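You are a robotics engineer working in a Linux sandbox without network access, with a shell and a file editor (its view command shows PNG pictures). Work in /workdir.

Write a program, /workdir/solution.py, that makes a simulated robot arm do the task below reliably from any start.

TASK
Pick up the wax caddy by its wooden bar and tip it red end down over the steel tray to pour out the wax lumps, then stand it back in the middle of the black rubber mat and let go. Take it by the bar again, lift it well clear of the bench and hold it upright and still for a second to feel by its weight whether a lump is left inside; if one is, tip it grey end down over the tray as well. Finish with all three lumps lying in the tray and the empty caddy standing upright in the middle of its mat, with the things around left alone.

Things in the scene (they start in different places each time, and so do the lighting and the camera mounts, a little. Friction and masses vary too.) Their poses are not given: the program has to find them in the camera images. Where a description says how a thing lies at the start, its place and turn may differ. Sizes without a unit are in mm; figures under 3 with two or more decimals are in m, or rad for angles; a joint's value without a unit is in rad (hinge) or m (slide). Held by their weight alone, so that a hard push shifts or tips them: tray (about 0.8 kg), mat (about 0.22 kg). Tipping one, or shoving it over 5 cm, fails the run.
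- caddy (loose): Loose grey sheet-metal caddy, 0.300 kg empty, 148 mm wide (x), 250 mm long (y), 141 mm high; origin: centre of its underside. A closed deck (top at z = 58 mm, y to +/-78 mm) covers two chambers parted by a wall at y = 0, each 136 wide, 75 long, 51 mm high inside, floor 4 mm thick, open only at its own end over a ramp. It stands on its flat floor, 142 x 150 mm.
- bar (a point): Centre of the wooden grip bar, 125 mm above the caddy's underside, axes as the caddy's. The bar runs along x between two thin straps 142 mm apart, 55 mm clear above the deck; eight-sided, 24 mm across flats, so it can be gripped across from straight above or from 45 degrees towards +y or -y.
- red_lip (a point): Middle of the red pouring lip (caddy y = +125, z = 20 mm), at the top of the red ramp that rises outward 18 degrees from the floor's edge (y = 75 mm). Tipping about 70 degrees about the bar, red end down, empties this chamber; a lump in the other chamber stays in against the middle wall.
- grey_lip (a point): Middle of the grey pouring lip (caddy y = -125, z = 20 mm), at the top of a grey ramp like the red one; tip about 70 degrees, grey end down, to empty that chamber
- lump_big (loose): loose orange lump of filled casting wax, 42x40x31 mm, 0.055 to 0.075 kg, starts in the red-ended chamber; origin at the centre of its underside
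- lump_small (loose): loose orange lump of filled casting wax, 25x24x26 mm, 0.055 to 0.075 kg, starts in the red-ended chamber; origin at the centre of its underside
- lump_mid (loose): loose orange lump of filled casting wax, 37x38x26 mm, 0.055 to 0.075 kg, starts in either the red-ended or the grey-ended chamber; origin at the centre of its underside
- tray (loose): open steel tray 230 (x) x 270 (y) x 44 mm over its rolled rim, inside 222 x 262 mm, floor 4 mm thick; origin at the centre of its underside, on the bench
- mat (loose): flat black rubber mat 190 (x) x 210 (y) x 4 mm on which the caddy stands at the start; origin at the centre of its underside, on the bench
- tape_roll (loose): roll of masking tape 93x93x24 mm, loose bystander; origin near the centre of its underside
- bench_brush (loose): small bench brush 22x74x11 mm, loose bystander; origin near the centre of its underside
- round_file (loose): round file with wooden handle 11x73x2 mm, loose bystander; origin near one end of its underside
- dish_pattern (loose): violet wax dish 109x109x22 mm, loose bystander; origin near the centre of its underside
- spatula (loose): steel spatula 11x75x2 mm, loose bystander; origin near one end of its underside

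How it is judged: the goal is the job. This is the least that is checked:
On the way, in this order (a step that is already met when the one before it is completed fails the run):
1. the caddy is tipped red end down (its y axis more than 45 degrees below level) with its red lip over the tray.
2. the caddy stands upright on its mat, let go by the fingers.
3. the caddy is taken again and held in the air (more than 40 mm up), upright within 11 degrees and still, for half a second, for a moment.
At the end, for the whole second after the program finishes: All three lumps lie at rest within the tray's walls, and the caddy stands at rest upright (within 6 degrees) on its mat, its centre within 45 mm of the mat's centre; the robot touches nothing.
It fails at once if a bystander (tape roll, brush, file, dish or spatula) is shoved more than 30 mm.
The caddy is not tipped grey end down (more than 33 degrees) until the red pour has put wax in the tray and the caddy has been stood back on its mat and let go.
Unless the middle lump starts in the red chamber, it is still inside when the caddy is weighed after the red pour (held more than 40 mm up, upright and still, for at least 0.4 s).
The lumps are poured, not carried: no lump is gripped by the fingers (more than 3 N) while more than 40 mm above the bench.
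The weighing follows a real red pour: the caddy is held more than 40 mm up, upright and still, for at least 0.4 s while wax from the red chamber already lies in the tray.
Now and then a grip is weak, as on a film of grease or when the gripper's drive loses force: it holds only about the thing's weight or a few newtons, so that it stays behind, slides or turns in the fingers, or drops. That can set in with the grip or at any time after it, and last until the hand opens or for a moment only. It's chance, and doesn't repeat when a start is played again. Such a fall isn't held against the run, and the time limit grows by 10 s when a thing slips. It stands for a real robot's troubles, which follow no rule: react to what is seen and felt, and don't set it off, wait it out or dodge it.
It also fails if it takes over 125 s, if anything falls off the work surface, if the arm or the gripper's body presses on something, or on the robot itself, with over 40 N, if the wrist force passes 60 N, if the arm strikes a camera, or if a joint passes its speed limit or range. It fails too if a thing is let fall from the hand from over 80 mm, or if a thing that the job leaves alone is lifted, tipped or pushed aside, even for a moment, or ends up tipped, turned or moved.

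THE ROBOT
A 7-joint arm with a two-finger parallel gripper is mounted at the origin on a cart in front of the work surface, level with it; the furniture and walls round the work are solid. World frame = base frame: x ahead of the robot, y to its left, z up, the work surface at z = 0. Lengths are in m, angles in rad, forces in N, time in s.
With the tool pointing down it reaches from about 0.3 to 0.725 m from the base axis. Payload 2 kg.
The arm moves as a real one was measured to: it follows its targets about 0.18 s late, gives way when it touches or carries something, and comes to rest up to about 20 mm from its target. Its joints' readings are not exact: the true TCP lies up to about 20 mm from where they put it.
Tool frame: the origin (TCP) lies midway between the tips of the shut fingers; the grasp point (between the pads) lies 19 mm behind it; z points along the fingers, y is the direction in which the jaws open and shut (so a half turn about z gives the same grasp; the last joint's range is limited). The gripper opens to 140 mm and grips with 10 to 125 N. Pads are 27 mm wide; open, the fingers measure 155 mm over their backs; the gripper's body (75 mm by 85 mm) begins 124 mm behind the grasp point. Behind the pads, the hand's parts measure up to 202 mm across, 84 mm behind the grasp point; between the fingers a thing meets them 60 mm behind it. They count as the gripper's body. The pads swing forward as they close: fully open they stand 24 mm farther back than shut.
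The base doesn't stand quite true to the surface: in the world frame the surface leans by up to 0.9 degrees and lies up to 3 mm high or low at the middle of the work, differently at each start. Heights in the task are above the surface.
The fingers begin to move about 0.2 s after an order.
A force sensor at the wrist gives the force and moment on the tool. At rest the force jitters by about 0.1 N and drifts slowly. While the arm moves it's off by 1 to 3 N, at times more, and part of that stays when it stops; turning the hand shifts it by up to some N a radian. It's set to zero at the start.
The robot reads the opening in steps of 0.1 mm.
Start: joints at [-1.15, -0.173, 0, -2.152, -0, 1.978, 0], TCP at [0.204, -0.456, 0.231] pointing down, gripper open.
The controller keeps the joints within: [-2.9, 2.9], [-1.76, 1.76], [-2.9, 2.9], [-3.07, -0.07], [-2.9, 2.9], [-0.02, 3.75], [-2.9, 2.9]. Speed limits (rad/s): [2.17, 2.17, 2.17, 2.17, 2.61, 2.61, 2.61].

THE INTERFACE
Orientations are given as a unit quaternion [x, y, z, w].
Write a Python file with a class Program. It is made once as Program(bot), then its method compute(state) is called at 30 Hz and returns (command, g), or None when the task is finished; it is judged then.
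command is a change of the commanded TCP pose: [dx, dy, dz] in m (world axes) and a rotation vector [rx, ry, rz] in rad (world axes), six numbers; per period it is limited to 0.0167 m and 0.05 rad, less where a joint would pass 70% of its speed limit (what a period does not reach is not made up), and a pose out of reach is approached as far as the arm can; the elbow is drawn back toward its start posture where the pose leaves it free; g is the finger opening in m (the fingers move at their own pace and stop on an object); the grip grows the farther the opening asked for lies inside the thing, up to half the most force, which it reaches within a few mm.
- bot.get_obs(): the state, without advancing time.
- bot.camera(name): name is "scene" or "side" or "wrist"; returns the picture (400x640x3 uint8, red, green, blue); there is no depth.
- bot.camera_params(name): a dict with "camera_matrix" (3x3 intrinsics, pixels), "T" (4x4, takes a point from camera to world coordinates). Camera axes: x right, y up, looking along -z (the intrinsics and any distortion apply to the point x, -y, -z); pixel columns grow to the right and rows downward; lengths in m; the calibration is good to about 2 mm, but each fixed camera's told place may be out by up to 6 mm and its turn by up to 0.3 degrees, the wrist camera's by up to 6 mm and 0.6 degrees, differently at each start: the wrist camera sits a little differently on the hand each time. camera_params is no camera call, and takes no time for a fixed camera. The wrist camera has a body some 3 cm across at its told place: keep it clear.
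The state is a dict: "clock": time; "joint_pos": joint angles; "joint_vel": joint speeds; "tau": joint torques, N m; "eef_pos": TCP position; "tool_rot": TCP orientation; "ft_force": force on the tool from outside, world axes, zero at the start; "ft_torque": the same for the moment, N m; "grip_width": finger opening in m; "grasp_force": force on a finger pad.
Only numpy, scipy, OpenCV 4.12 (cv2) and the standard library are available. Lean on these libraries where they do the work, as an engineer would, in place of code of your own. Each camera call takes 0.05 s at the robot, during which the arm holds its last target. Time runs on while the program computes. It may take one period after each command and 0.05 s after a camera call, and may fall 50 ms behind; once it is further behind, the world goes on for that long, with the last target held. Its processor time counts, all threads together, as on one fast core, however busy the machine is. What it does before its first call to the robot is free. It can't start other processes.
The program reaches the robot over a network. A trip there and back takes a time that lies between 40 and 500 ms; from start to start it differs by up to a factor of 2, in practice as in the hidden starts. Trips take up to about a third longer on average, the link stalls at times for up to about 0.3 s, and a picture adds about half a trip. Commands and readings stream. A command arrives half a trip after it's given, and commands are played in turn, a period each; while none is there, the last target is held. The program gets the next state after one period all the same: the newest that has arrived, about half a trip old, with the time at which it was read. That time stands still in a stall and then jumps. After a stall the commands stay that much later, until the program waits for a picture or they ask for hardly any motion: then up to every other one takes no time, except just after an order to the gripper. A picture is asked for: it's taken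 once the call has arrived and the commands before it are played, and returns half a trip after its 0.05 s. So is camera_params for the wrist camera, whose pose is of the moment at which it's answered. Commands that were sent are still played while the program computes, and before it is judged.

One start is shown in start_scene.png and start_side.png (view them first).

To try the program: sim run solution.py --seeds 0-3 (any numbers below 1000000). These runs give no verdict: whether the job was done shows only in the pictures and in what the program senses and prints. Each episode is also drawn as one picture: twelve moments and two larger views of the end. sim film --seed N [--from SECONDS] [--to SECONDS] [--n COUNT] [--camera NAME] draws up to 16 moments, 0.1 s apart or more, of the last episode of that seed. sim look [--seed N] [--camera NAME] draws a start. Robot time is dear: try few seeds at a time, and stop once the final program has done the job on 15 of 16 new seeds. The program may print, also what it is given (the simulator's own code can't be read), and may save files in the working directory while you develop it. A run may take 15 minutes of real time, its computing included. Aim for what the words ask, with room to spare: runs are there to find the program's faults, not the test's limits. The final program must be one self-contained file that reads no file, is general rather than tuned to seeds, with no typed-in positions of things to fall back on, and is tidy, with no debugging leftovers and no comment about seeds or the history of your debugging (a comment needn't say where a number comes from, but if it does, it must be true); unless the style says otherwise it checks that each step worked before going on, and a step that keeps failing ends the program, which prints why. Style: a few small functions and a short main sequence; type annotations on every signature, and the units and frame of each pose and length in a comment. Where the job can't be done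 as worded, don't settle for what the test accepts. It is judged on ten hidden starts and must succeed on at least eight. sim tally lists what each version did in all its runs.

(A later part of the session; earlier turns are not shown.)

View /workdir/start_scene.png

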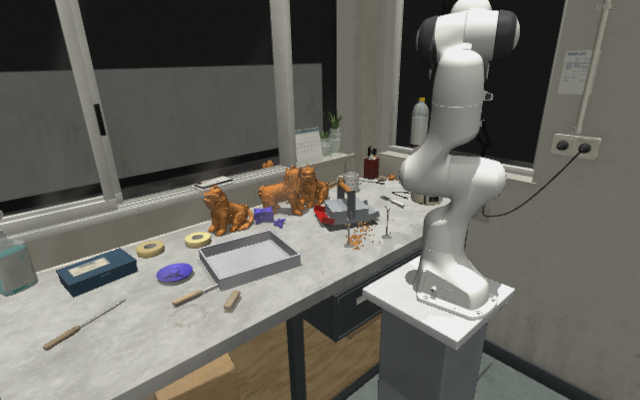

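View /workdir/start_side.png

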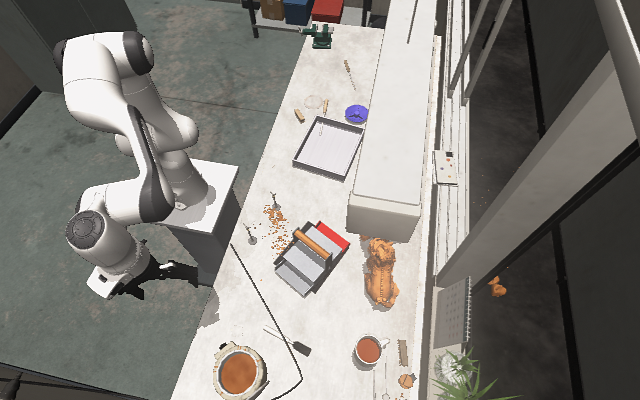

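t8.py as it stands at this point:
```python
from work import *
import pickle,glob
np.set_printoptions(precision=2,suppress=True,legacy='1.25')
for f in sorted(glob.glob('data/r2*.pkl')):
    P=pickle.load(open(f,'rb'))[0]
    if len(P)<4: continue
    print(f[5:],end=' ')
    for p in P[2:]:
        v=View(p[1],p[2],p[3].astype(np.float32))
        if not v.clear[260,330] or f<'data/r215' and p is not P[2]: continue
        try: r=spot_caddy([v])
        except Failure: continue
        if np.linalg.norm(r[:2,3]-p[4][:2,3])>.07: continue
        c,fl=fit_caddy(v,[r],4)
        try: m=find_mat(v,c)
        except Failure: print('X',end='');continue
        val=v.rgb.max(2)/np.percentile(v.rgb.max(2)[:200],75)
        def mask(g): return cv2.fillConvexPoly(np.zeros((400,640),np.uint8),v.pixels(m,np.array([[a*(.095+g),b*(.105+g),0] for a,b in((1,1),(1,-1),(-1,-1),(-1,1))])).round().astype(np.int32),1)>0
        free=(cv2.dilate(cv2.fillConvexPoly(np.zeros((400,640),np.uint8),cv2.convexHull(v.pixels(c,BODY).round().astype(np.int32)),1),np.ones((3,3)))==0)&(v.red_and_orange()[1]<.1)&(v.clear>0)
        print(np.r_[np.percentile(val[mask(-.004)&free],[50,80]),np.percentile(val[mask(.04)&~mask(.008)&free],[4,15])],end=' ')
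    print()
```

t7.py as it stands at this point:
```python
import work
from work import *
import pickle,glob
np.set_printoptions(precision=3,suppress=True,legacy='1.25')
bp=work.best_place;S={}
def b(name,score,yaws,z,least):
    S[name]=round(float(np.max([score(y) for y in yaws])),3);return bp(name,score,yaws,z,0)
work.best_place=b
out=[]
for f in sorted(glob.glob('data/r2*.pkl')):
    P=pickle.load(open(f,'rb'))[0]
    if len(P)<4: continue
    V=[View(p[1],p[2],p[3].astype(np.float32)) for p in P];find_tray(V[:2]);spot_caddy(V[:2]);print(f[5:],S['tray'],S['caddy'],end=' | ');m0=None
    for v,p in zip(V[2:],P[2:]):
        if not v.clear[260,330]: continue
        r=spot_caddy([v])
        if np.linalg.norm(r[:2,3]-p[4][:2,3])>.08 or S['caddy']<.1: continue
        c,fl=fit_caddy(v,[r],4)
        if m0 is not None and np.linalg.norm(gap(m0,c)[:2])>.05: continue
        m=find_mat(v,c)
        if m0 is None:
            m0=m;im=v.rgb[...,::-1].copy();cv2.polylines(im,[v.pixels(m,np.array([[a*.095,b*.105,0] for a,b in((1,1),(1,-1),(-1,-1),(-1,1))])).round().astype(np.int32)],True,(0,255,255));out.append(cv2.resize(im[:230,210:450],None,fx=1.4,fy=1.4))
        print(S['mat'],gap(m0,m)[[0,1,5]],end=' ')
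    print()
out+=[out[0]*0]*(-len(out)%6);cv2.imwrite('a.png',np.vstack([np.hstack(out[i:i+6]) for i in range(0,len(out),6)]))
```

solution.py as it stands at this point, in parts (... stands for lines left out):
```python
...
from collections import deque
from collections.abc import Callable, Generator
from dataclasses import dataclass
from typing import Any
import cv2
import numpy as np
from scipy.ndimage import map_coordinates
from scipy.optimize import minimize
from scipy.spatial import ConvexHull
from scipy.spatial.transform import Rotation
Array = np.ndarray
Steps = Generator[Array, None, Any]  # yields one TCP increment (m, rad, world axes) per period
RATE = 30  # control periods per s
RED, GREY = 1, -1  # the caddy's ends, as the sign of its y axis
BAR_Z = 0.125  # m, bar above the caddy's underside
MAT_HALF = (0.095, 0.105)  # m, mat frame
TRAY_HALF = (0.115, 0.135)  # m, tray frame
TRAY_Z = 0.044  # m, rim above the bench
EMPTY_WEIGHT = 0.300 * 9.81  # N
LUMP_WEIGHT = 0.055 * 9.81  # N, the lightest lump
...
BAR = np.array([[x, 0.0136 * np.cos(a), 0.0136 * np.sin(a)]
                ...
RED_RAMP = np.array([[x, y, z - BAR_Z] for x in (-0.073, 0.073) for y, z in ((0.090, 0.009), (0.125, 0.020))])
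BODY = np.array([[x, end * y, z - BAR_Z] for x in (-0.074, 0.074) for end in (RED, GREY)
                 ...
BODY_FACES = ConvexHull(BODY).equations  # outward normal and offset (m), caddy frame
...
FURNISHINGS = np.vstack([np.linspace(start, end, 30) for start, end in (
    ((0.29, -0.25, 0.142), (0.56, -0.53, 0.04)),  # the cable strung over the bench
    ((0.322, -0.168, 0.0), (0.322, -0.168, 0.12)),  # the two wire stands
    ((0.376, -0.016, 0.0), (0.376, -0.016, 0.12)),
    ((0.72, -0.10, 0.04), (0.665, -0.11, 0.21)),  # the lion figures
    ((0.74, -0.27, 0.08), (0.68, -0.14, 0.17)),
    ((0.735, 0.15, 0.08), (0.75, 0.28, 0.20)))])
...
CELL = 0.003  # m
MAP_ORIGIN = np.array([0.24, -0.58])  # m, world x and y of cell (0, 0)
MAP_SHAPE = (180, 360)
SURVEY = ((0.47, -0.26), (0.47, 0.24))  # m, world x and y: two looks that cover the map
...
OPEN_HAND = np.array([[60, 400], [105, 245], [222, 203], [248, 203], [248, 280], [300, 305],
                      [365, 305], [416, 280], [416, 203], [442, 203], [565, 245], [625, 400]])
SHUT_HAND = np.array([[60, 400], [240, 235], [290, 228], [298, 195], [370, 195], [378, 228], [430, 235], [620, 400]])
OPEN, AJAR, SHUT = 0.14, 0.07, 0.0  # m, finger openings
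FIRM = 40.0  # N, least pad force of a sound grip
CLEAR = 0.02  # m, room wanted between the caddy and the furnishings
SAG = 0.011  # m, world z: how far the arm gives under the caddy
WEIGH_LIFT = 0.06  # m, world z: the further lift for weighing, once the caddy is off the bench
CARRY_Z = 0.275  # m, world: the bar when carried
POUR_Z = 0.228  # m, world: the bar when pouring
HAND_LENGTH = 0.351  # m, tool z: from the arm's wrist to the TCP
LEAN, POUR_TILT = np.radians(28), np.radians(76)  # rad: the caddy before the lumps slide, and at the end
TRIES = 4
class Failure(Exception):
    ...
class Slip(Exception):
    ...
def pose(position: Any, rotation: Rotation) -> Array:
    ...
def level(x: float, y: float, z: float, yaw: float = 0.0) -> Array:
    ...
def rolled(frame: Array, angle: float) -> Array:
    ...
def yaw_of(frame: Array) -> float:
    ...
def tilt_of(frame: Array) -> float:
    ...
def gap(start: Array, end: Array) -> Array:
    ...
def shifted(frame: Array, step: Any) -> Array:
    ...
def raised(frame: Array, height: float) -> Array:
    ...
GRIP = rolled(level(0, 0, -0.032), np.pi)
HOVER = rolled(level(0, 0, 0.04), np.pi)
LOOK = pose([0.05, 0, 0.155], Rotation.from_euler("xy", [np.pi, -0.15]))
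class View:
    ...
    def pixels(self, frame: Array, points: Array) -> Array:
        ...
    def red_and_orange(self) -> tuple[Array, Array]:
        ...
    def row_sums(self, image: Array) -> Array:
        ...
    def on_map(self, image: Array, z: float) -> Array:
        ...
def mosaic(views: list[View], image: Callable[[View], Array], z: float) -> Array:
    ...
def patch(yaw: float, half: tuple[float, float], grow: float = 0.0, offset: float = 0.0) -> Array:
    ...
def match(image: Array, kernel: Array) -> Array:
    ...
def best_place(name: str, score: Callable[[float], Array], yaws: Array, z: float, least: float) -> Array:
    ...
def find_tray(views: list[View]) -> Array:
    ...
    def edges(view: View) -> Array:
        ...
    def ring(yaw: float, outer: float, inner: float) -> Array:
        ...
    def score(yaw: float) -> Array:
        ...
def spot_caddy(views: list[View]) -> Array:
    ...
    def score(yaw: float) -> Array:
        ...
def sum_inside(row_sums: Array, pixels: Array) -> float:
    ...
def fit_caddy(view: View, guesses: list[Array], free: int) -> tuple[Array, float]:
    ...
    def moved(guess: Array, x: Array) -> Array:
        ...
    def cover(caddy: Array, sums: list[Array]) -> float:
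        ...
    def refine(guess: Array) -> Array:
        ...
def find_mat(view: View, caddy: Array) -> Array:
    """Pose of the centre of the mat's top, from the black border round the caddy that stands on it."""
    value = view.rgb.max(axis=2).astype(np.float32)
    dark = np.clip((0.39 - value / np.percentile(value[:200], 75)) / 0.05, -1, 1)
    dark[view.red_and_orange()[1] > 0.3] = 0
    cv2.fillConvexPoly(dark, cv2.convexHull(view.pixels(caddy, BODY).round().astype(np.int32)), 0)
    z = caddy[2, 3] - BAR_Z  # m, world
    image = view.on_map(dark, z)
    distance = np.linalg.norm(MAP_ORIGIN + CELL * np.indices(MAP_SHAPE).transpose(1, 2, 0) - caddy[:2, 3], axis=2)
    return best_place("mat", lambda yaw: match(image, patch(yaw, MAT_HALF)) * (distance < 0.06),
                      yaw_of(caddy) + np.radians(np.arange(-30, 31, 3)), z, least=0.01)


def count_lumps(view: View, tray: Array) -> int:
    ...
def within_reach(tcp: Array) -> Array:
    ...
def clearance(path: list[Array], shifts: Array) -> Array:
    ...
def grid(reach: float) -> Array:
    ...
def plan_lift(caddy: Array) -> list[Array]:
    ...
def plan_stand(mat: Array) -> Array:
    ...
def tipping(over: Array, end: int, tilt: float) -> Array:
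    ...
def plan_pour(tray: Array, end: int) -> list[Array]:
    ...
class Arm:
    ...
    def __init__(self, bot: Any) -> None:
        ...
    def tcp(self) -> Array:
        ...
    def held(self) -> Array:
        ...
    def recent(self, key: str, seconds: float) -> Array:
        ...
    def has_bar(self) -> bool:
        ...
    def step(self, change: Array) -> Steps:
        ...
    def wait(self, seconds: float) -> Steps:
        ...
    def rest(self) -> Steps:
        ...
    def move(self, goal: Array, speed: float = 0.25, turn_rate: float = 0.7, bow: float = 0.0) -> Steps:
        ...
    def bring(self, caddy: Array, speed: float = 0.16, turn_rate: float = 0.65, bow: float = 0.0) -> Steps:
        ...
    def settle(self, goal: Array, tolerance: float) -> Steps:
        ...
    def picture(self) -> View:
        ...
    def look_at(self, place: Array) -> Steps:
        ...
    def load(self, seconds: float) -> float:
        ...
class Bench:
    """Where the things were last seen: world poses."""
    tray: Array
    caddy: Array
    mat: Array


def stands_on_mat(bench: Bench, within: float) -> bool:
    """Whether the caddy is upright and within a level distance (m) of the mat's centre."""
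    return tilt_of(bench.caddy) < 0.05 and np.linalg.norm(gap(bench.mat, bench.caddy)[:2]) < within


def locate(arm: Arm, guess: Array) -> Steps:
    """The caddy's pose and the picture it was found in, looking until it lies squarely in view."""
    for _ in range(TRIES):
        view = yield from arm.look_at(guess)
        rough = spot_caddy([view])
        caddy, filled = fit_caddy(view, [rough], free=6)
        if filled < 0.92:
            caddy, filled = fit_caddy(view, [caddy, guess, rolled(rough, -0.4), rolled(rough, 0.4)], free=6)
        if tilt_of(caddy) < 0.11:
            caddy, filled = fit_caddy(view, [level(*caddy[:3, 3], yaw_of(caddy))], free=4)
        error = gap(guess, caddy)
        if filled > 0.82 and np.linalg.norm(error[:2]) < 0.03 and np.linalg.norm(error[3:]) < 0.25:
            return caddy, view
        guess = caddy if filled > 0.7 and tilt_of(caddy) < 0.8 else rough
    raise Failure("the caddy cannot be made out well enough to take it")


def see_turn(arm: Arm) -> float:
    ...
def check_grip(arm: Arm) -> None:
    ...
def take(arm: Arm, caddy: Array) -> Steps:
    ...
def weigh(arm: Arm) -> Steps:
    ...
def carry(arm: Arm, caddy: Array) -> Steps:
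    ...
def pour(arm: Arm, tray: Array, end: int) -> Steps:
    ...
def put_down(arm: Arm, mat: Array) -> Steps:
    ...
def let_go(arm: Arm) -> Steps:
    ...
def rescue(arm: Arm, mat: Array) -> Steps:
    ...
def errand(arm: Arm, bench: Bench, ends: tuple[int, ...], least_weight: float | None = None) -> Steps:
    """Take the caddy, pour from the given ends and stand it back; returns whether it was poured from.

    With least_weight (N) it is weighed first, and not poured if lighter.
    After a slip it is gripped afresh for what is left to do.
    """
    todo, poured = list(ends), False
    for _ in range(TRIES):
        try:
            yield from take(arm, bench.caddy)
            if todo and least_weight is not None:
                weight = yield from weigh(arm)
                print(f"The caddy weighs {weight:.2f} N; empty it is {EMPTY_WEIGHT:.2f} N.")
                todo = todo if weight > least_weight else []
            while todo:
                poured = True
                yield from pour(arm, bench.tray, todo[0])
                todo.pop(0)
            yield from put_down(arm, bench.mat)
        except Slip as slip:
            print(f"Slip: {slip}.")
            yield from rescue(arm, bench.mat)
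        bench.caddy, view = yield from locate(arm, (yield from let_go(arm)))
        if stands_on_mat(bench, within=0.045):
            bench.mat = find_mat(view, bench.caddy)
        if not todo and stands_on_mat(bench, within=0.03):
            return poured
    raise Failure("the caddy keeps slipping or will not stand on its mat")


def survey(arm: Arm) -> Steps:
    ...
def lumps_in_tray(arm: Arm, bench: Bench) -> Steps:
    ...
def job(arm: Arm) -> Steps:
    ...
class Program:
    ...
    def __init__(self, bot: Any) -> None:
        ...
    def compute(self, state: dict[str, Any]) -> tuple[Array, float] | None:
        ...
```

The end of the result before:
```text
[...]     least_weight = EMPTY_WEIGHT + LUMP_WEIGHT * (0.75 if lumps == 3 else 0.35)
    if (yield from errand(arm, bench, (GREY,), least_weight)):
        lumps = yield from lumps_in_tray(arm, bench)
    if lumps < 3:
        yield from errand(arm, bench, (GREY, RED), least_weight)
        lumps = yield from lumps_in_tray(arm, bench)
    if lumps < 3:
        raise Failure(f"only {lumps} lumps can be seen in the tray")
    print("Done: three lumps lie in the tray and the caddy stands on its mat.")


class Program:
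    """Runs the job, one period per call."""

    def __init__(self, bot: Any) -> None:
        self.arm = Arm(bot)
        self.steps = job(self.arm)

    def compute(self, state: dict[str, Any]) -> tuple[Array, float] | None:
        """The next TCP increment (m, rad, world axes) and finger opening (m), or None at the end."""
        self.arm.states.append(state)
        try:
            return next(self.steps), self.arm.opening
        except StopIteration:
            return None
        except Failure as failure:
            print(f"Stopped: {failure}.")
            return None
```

```bash
cd /workdir; cat > t9.py <<'E'
from work import *
import pickle
out=[]
for f,k in (('r23300_2785',2),('r23300_2785',-1),('r23282_2802',2),('r22123_2140',-1)):
    p=pickle.load(open(f'data/{f}.pkl','rb'))[0][k];v=View(p[1],p[2],p[3].astype(np.float32));val=v.rgb.max(2);b=np.percentile(val[:200],75)
    out.append(cv2.resize(np.vstack([v.rgb[:200,210:450,::-1],cv2.applyColorMap(np.clip(val/b*255,0,255).astype(np.uint8)[:200,210:450],cv2.COLORMAP_TURBO)]),None,fx=2,fy=2,interpolation=cv2.INTER_NEAREST));print(b,val[20:70:3,300],val[120:170:3,300])
cv2.imwrite('a.png',np.hstack(out))
E
python3 t9.py
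```

View /workdir/a.png

```text
143.0 [139 142 140 140 140 142 141 135 130  49  45  45  45  47  46  47  47] [137 137  93  82  84  84  82  82  82  83 109 139 139 137 138 137 138]
142.0 [ 84  84  82  82  84  86  83  82  82  83 115 119  53  45  44  99 132] [ 80  81  82  81  81  82  82 123 137 136 137 137 137 136 135 137 144]
142.0 [149 144 144 145 144 143 142 147 145 144 143 144 143 143 126  50  89] [132 134 133 133 132 132 131 132 133 132 132 130 131 130 129 130 128]
147.0 [140  76  58  50  48  46  48  46  47  48  46  46  47  44  63 127 122] [ 75  76  76  75  75  69  68  66  68  67  66  69 111 113 113 113 117]
```

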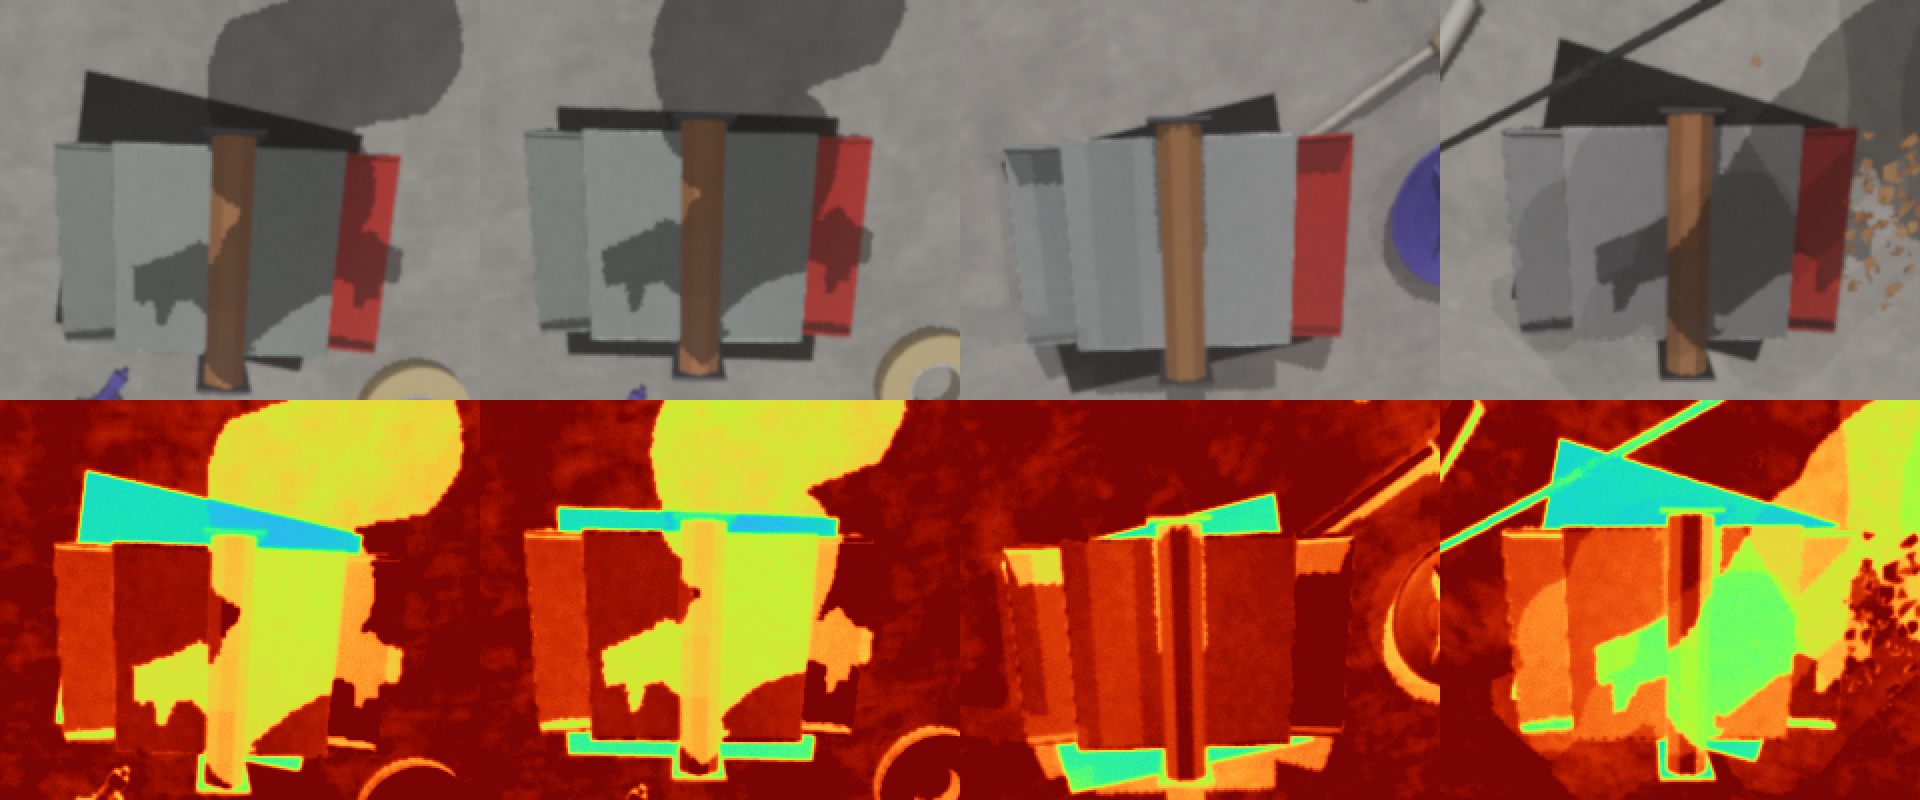

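```bash
cd /workdir; cat > t8.py <<'E'
import work
from work import *
import pickle,glob
np.set_printoptions(precision=2,suppress=True,legacy='1.25')
bp=work.best_place;S={}
def b(name,score,yaws,z,least):
    S[name]=round(float(np.max([score(y) for y in yaws])),3);return bp(name,score,yaws,z,-9)
work.best_place=b
for f in sorted(glob.glob('data/r2[23]*.pkl'))+glob.glob('data/r218*.pkl'):
    P=pickle.load(open(f,'rb'))[0]
    print(f[5:],end=' ')
    for p in P[2:]:
        if not p[3][260,330]: continue
        blk=np.percentile(p[1][:260][p[3][:260]==0],20,axis=0)
        v=View(np.clip(p[1]-blk,0,255).astype(np.float32),p[2],p[3].astype(np.float32))
        r=spot_caddy([v])
        if np.linalg.norm(r[:2,3]-p[4][:2,3])>.07 or S['caddy']<.1: continue
        c,fl=fit_caddy(v,[r],4)
        if fl<.9: continue
        m=find_mat(v,c)
        val=v.rgb.max(2)/np.percentile(v.rgb.max(2)[:200],75)
        def mask(g): return cv2.fillConvexPoly(np.zeros((400,640),np.uint8),v.pixels(m,np.array([[a*(.095+g),b*(.105+g),0] for a,b in((1,1),(1,-1),(-1,-1),(-1,1))])).round().astype(np.int32),1)>0
        free=(cv2.dilate(cv2.fillConvexPoly(np.zeros((400,640),np.uint8),cv2.convexHull(v.pixels(c,BODY).round().astype(np.int32)),1),np.ones((3,3)))==0)&(v.red_and_orange()[1]<.1)&(v.clear>0)
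        print(int(blk.mean()),S['mat'],round(c[2,3],3),np.r_[np.percentile(val[mask(-.004)&free],[50,75]),np.percentile(val[mask(.04)&~mask(.008)&free],[4])],end=' | ')
    print()
E
python3 t8.py
```

```text
r22121_2143.pkl 11 0.088 0.134 [0.16 0.17 0.59] | 10 0.053 0.135 [0.2  0.21 0.58] | 10 0.049 0.135 [0.2  0.2  0.58] | 
r22123_2140.pkl 44 0.145 0.131 [0.04 0.06 0.36] | 
r22182_2145.pkl 18 0.086 0.127 [0.1  0.12 0.53] | 19 0.084 0.13 [0.02 0.1  0.52] | 19 0.091 0.131 [0.1  0.12 0.51] | 
r22211_2144.pkl 8 0.111 0.125 [0.17 0.19 0.63] | 9 0.076 0.126 [0.11 0.17 0.63] | 9 0.071 0.126 [0.09 0.13 0.62] | 9 0.072 0.126 [0.09 0.13 0.62] | 
r22381_2296.pkl 18 0.073 0.123 [0.09 0.11 0.8 ] | 
r22472_2291.pkl 13 0.071 0.133 [0.18 0.19 0.53] | 14 -0.0 0.168 [0.96 0.97 0.24] | 14 0.071 0.132 [0.18 0.18 0.82] | 14 0.072 0.133 [0.17 0.18 0.9 ] | 
r22478_2298.pkl 8 0.105 0.118 [0.2  0.21 0.63] | 9 0.022 -0.046 [0.31 0.5  0.33] | 8 0.08 0.119 [0.19 0.21 0.63] | 8 0.078 0.119 [0.21 0.22 0.64] | 
r22811_2522.pkl 34 0.098 0.129 [0.03 0.1  0.45] | 38 0.094 0.114 [0.06 0.21 0.  ] | 
r22852_2532.pkl 18 0.074 0.123 [0.09 0.11 0.8 ] | 16 0.069 0.124 [0.09 0.11 0.77] | 16 0.071 0.124 [0.09 0.11 0.77] | 
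r22874_2531.pkl 18 0.087 0.128 [0.11 0.12 0.53] | 20 0.082 0.13 [0.09 0.11 0.53] | 19 0.182 0.131 [0.09 0.11 0.53] | 19 0.085 0.13 [0.1  0.12 0.53] | 
r22875_2525.pkl 11 0.117 0.122 [0.1  0.17 0.52] | 11 0.163 0.122 [0.17 0.2  0.15] | 10 0.071 0.121 [0.19 0.2  0.54] | 11 0.07 0.122 [0.18 0.19 0.53] | 
r23239_2756.pkl 12 0.085 0.128 [0.13 0.14 0.58] | 12 0.068 0.132 [0.14 0.15 0.58] | 11 0.071 0.131 [0.13 0.15 0.58] | 
r23256_2755.pkl 13 0.06 0.132 [0.17 0.18 0.46] | 13 0.048 0.135 [0.17 0.2  0.46] | 14 0.032 0.134 [0.16 0.42 0.47] | 
r23266_2752.pkl 38 0.086 0.128 [0.08 0.1  0.46] | 38 0.077 0.129 [0.08 0.1  0.46] | 38 0.083 0.129 [0.08 0.1  0.47] | 
r23266_2758.pkl 39 0.113 0.124 [0.35 0.37 0.48] | 40 0.087 0.127 [0.05 0.13 0.35] | 40 0.092 0.125 [0.05 0.12 0.35] | 
r23282_2802.pkl 49 0.081 0.141 [0.03 0.06 0.57] | 
r23300_2785.pkl 46 0.131 0.135 [0.01 0.02 0.39] | 44 0.077 0.137 [0.04 0.1  0.39] | 
r23380_2793.pkl 8 0.065 0.136 [0.16 0.18 0.58] | 8 0.068 0.135 [0.15 0.19 0.58] | 8 0.072 0.135 [0.15 0.19 0.58] | 
r23388_2805.pkl 8 0.075 0.121 [0.1  0.18 0.62] | 8 0.066 0.121 [0.11 0.2  0.64] | 8 0.068 0.121 [0.12 0.2  0.64] | 
r21892_1960.pkl 43 0.104 0.133 [0.   0.03 0.41] | 43 0.072 0.131 [0.01 0.06 0.41] | 43 0.069 0.13 [0.01 0.1  0.41] | 
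r21893_1958.pkl 18 0.089 0.124 [0.11 0.12 0.59] | 18 0.082 0.126 [0.02 0.04 0.59] | 18 0.083 0.125 [0.02 0.04 0.6 ] | 
r21840_1957.pkl 42 0.109 0.133 [0.   0.02 0.27] | 
r21852_1962.pkl 11 0.077 0.123 [0.15 0.17 0.6 ] | 12 0.088 0.125 [0.16 0.18 0.59] | 12 0.107 0.125 [0.16 0.18 0.59] |
```

```bash
cd /workdir; python3 - <<'E'
s=open('work.py').read()
def rep(a,b):
    global s
    assert a in s,a
    s=s.replace(a,b)
rep("    dark = np.clip((0.39 - value / np.percentile(value[:200], 75)) / 0.05, -1, 1)\n","""    value -= 0.8 * np.percentile(value[:260][view.clear[:260] == 0], 20)  # lens haze, as seen on the black fingers
    dark = np.clip((0.31 - value / np.percentile(value[:200], 75)) / 0.05, -1, 1)
""")
i=s.index("def stands_on_mat");j=s.index("def locate(");s=s[:i]+s[j:]
i=s.index("        bench.caddy, view = yield from locate");j=s.index("            return poured")
s=s[:i]+'''        bench.caddy, _ = yield from locate(arm, (yield from let_go(arm)))
        offset = np.linalg.norm(gap(bench.mat, bench.caddy)[:2])  # m
        print('  off', gap(bench.mat, bench.caddy)) #DBG
        if not todo and offset < 0.03 and tilt_of(bench.caddy) < 0.05:
'''+s[j:]
open('work.py','w').write(s)
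E
python3 t7.py | sed -n '5,$p'
```

View /workdir/a.png

```text
r21840_1957.pkl 0.667 0.432 | 0.109 [0. 0. 0.] 0.095 [-0.003  0.     0.035] 
r21852_1962.pkl 0.764 0.186 | 0.074 [0. 0. 0.] 0.088 [-0.003  0.     0.005] 0.103 [-0.003 -0.003 -0.006] 
r21892_1960.pkl 0.864 0.444 | 0.096 [0. 0. 0.] 0.051 [-0.003  0.    -0.007] 0.046 [-0.003  0.    -0.022] 
r21893_1958.pkl 0.609 0.351 | 0.081 [0. 0. 0.] 0.074 [0.    0.    0.009] 0.072 [ 0.    -0.003 -0.002] 
r22121_2143.pkl 0.783 0.383 | 0.081 [0. 0. 0.] 0.043 [ 0.    -0.003 -0.002] 0.041 [-0.003 -0.006  0.001] 
r22123_2140.pkl 0.663 0.432 | 0.11 [0. 0. 0.] 0.169 [ 0.    -0.006 -0.031] 0.141 [ 0.    -0.006 -0.03 ] 
r22182_2145.pkl 0.819 0.44 | 0.085 [0. 0. 0.] 0.079 [-0.003 -0.003  0.014] 0.086 [-0.003 -0.003  0.022] 
r22211_2144.pkl 0.899 0.216 | 0.105 [0. 0. 0.] 0.073 [0.003 0.    0.008] 0.067 [0.003 0.    0.017] 0.069 [0.003 0.    0.019] 
r22381_2296.pkl 0.646 0.298 | 0.066 [0. 0. 0.] 
r22472_2291.pkl 0.756 0.355 | 0.067 [0. 0. 0.] 0.062 [0.    0.    0.007] 0.066 [ 0.     0.    -0.006] 
r22478_2298.pkl 0.708 0.154 | 0.096 [0. 0. 0.] 0.069 [ 0.     0.    -0.006] 0.068 [ 0.     0.    -0.019] 
r22811_2522.pkl 0.789 0.365 | 0.093 [0. 0. 0.] 
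r22852_2532.pkl 0.646 0.298 | 0.066 [0. 0. 0.] 0.065 [ 0.     0.    -0.001] 0.064 [0.003 0.003 0.005] 
r22874_2531.pkl 0.762 0.435 | 0.086 [0. 0. 0.] 0.073 [-0.003 -0.003  0.005] 0.176 [-0.003 -0.003  0.01 ] 0.076 [-0.003 -0.003  0.046] 
r22875_2525.pkl 0.89 0.441 | 0.111 [0. 0. 0.] 0.066 [ 0.    -0.003  0.003] 0.06 [ 0.    -0.003  0.032] 
r23239_2756.pkl 0.776 0.46 | 0.076 [0. 0. 0.] 0.059 [ 0.     0.    -0.045] 0.059 [ 0.     0.    -0.044] 
r23256_2755.pkl 0.551 0.384 | 0.051 [0. 0. 0.] 0.041 [ 0.     0.    -0.047] 0.018 [0.    0.    0.002] 
r23266_2752.pkl 0.74 0.258 | 0.075 [0. 0. 0.] 0.071 [0.    0.    0.023] 0.073 [0.    0.    0.001] 
r23266_2758.pkl 0.633 0.468 | 0.1 [0. 0. 0.] 0.082 [ 0.     0.003 -0.003] 0.089 [ 0.003 -0.003 -0.025] 
r23300_2785.pkl 0.714 0.225 | 0.124 [0. 0. 0.] 0.068 [-0.003 -0.003  0.   ] 
r23380_2793.pkl 0.715 0.452 | 0.059 [0. 0. 0.] 0.061 [0.    0.    0.005] 0.061 [0.    0.    0.019] 
r23388_2805.pkl 0.83 0.442 | 0.068 [0. 0. 0.] 0.057 [ 0.    -0.003  0.005] 0.056 [ 0.    -0.003  0.008]
```

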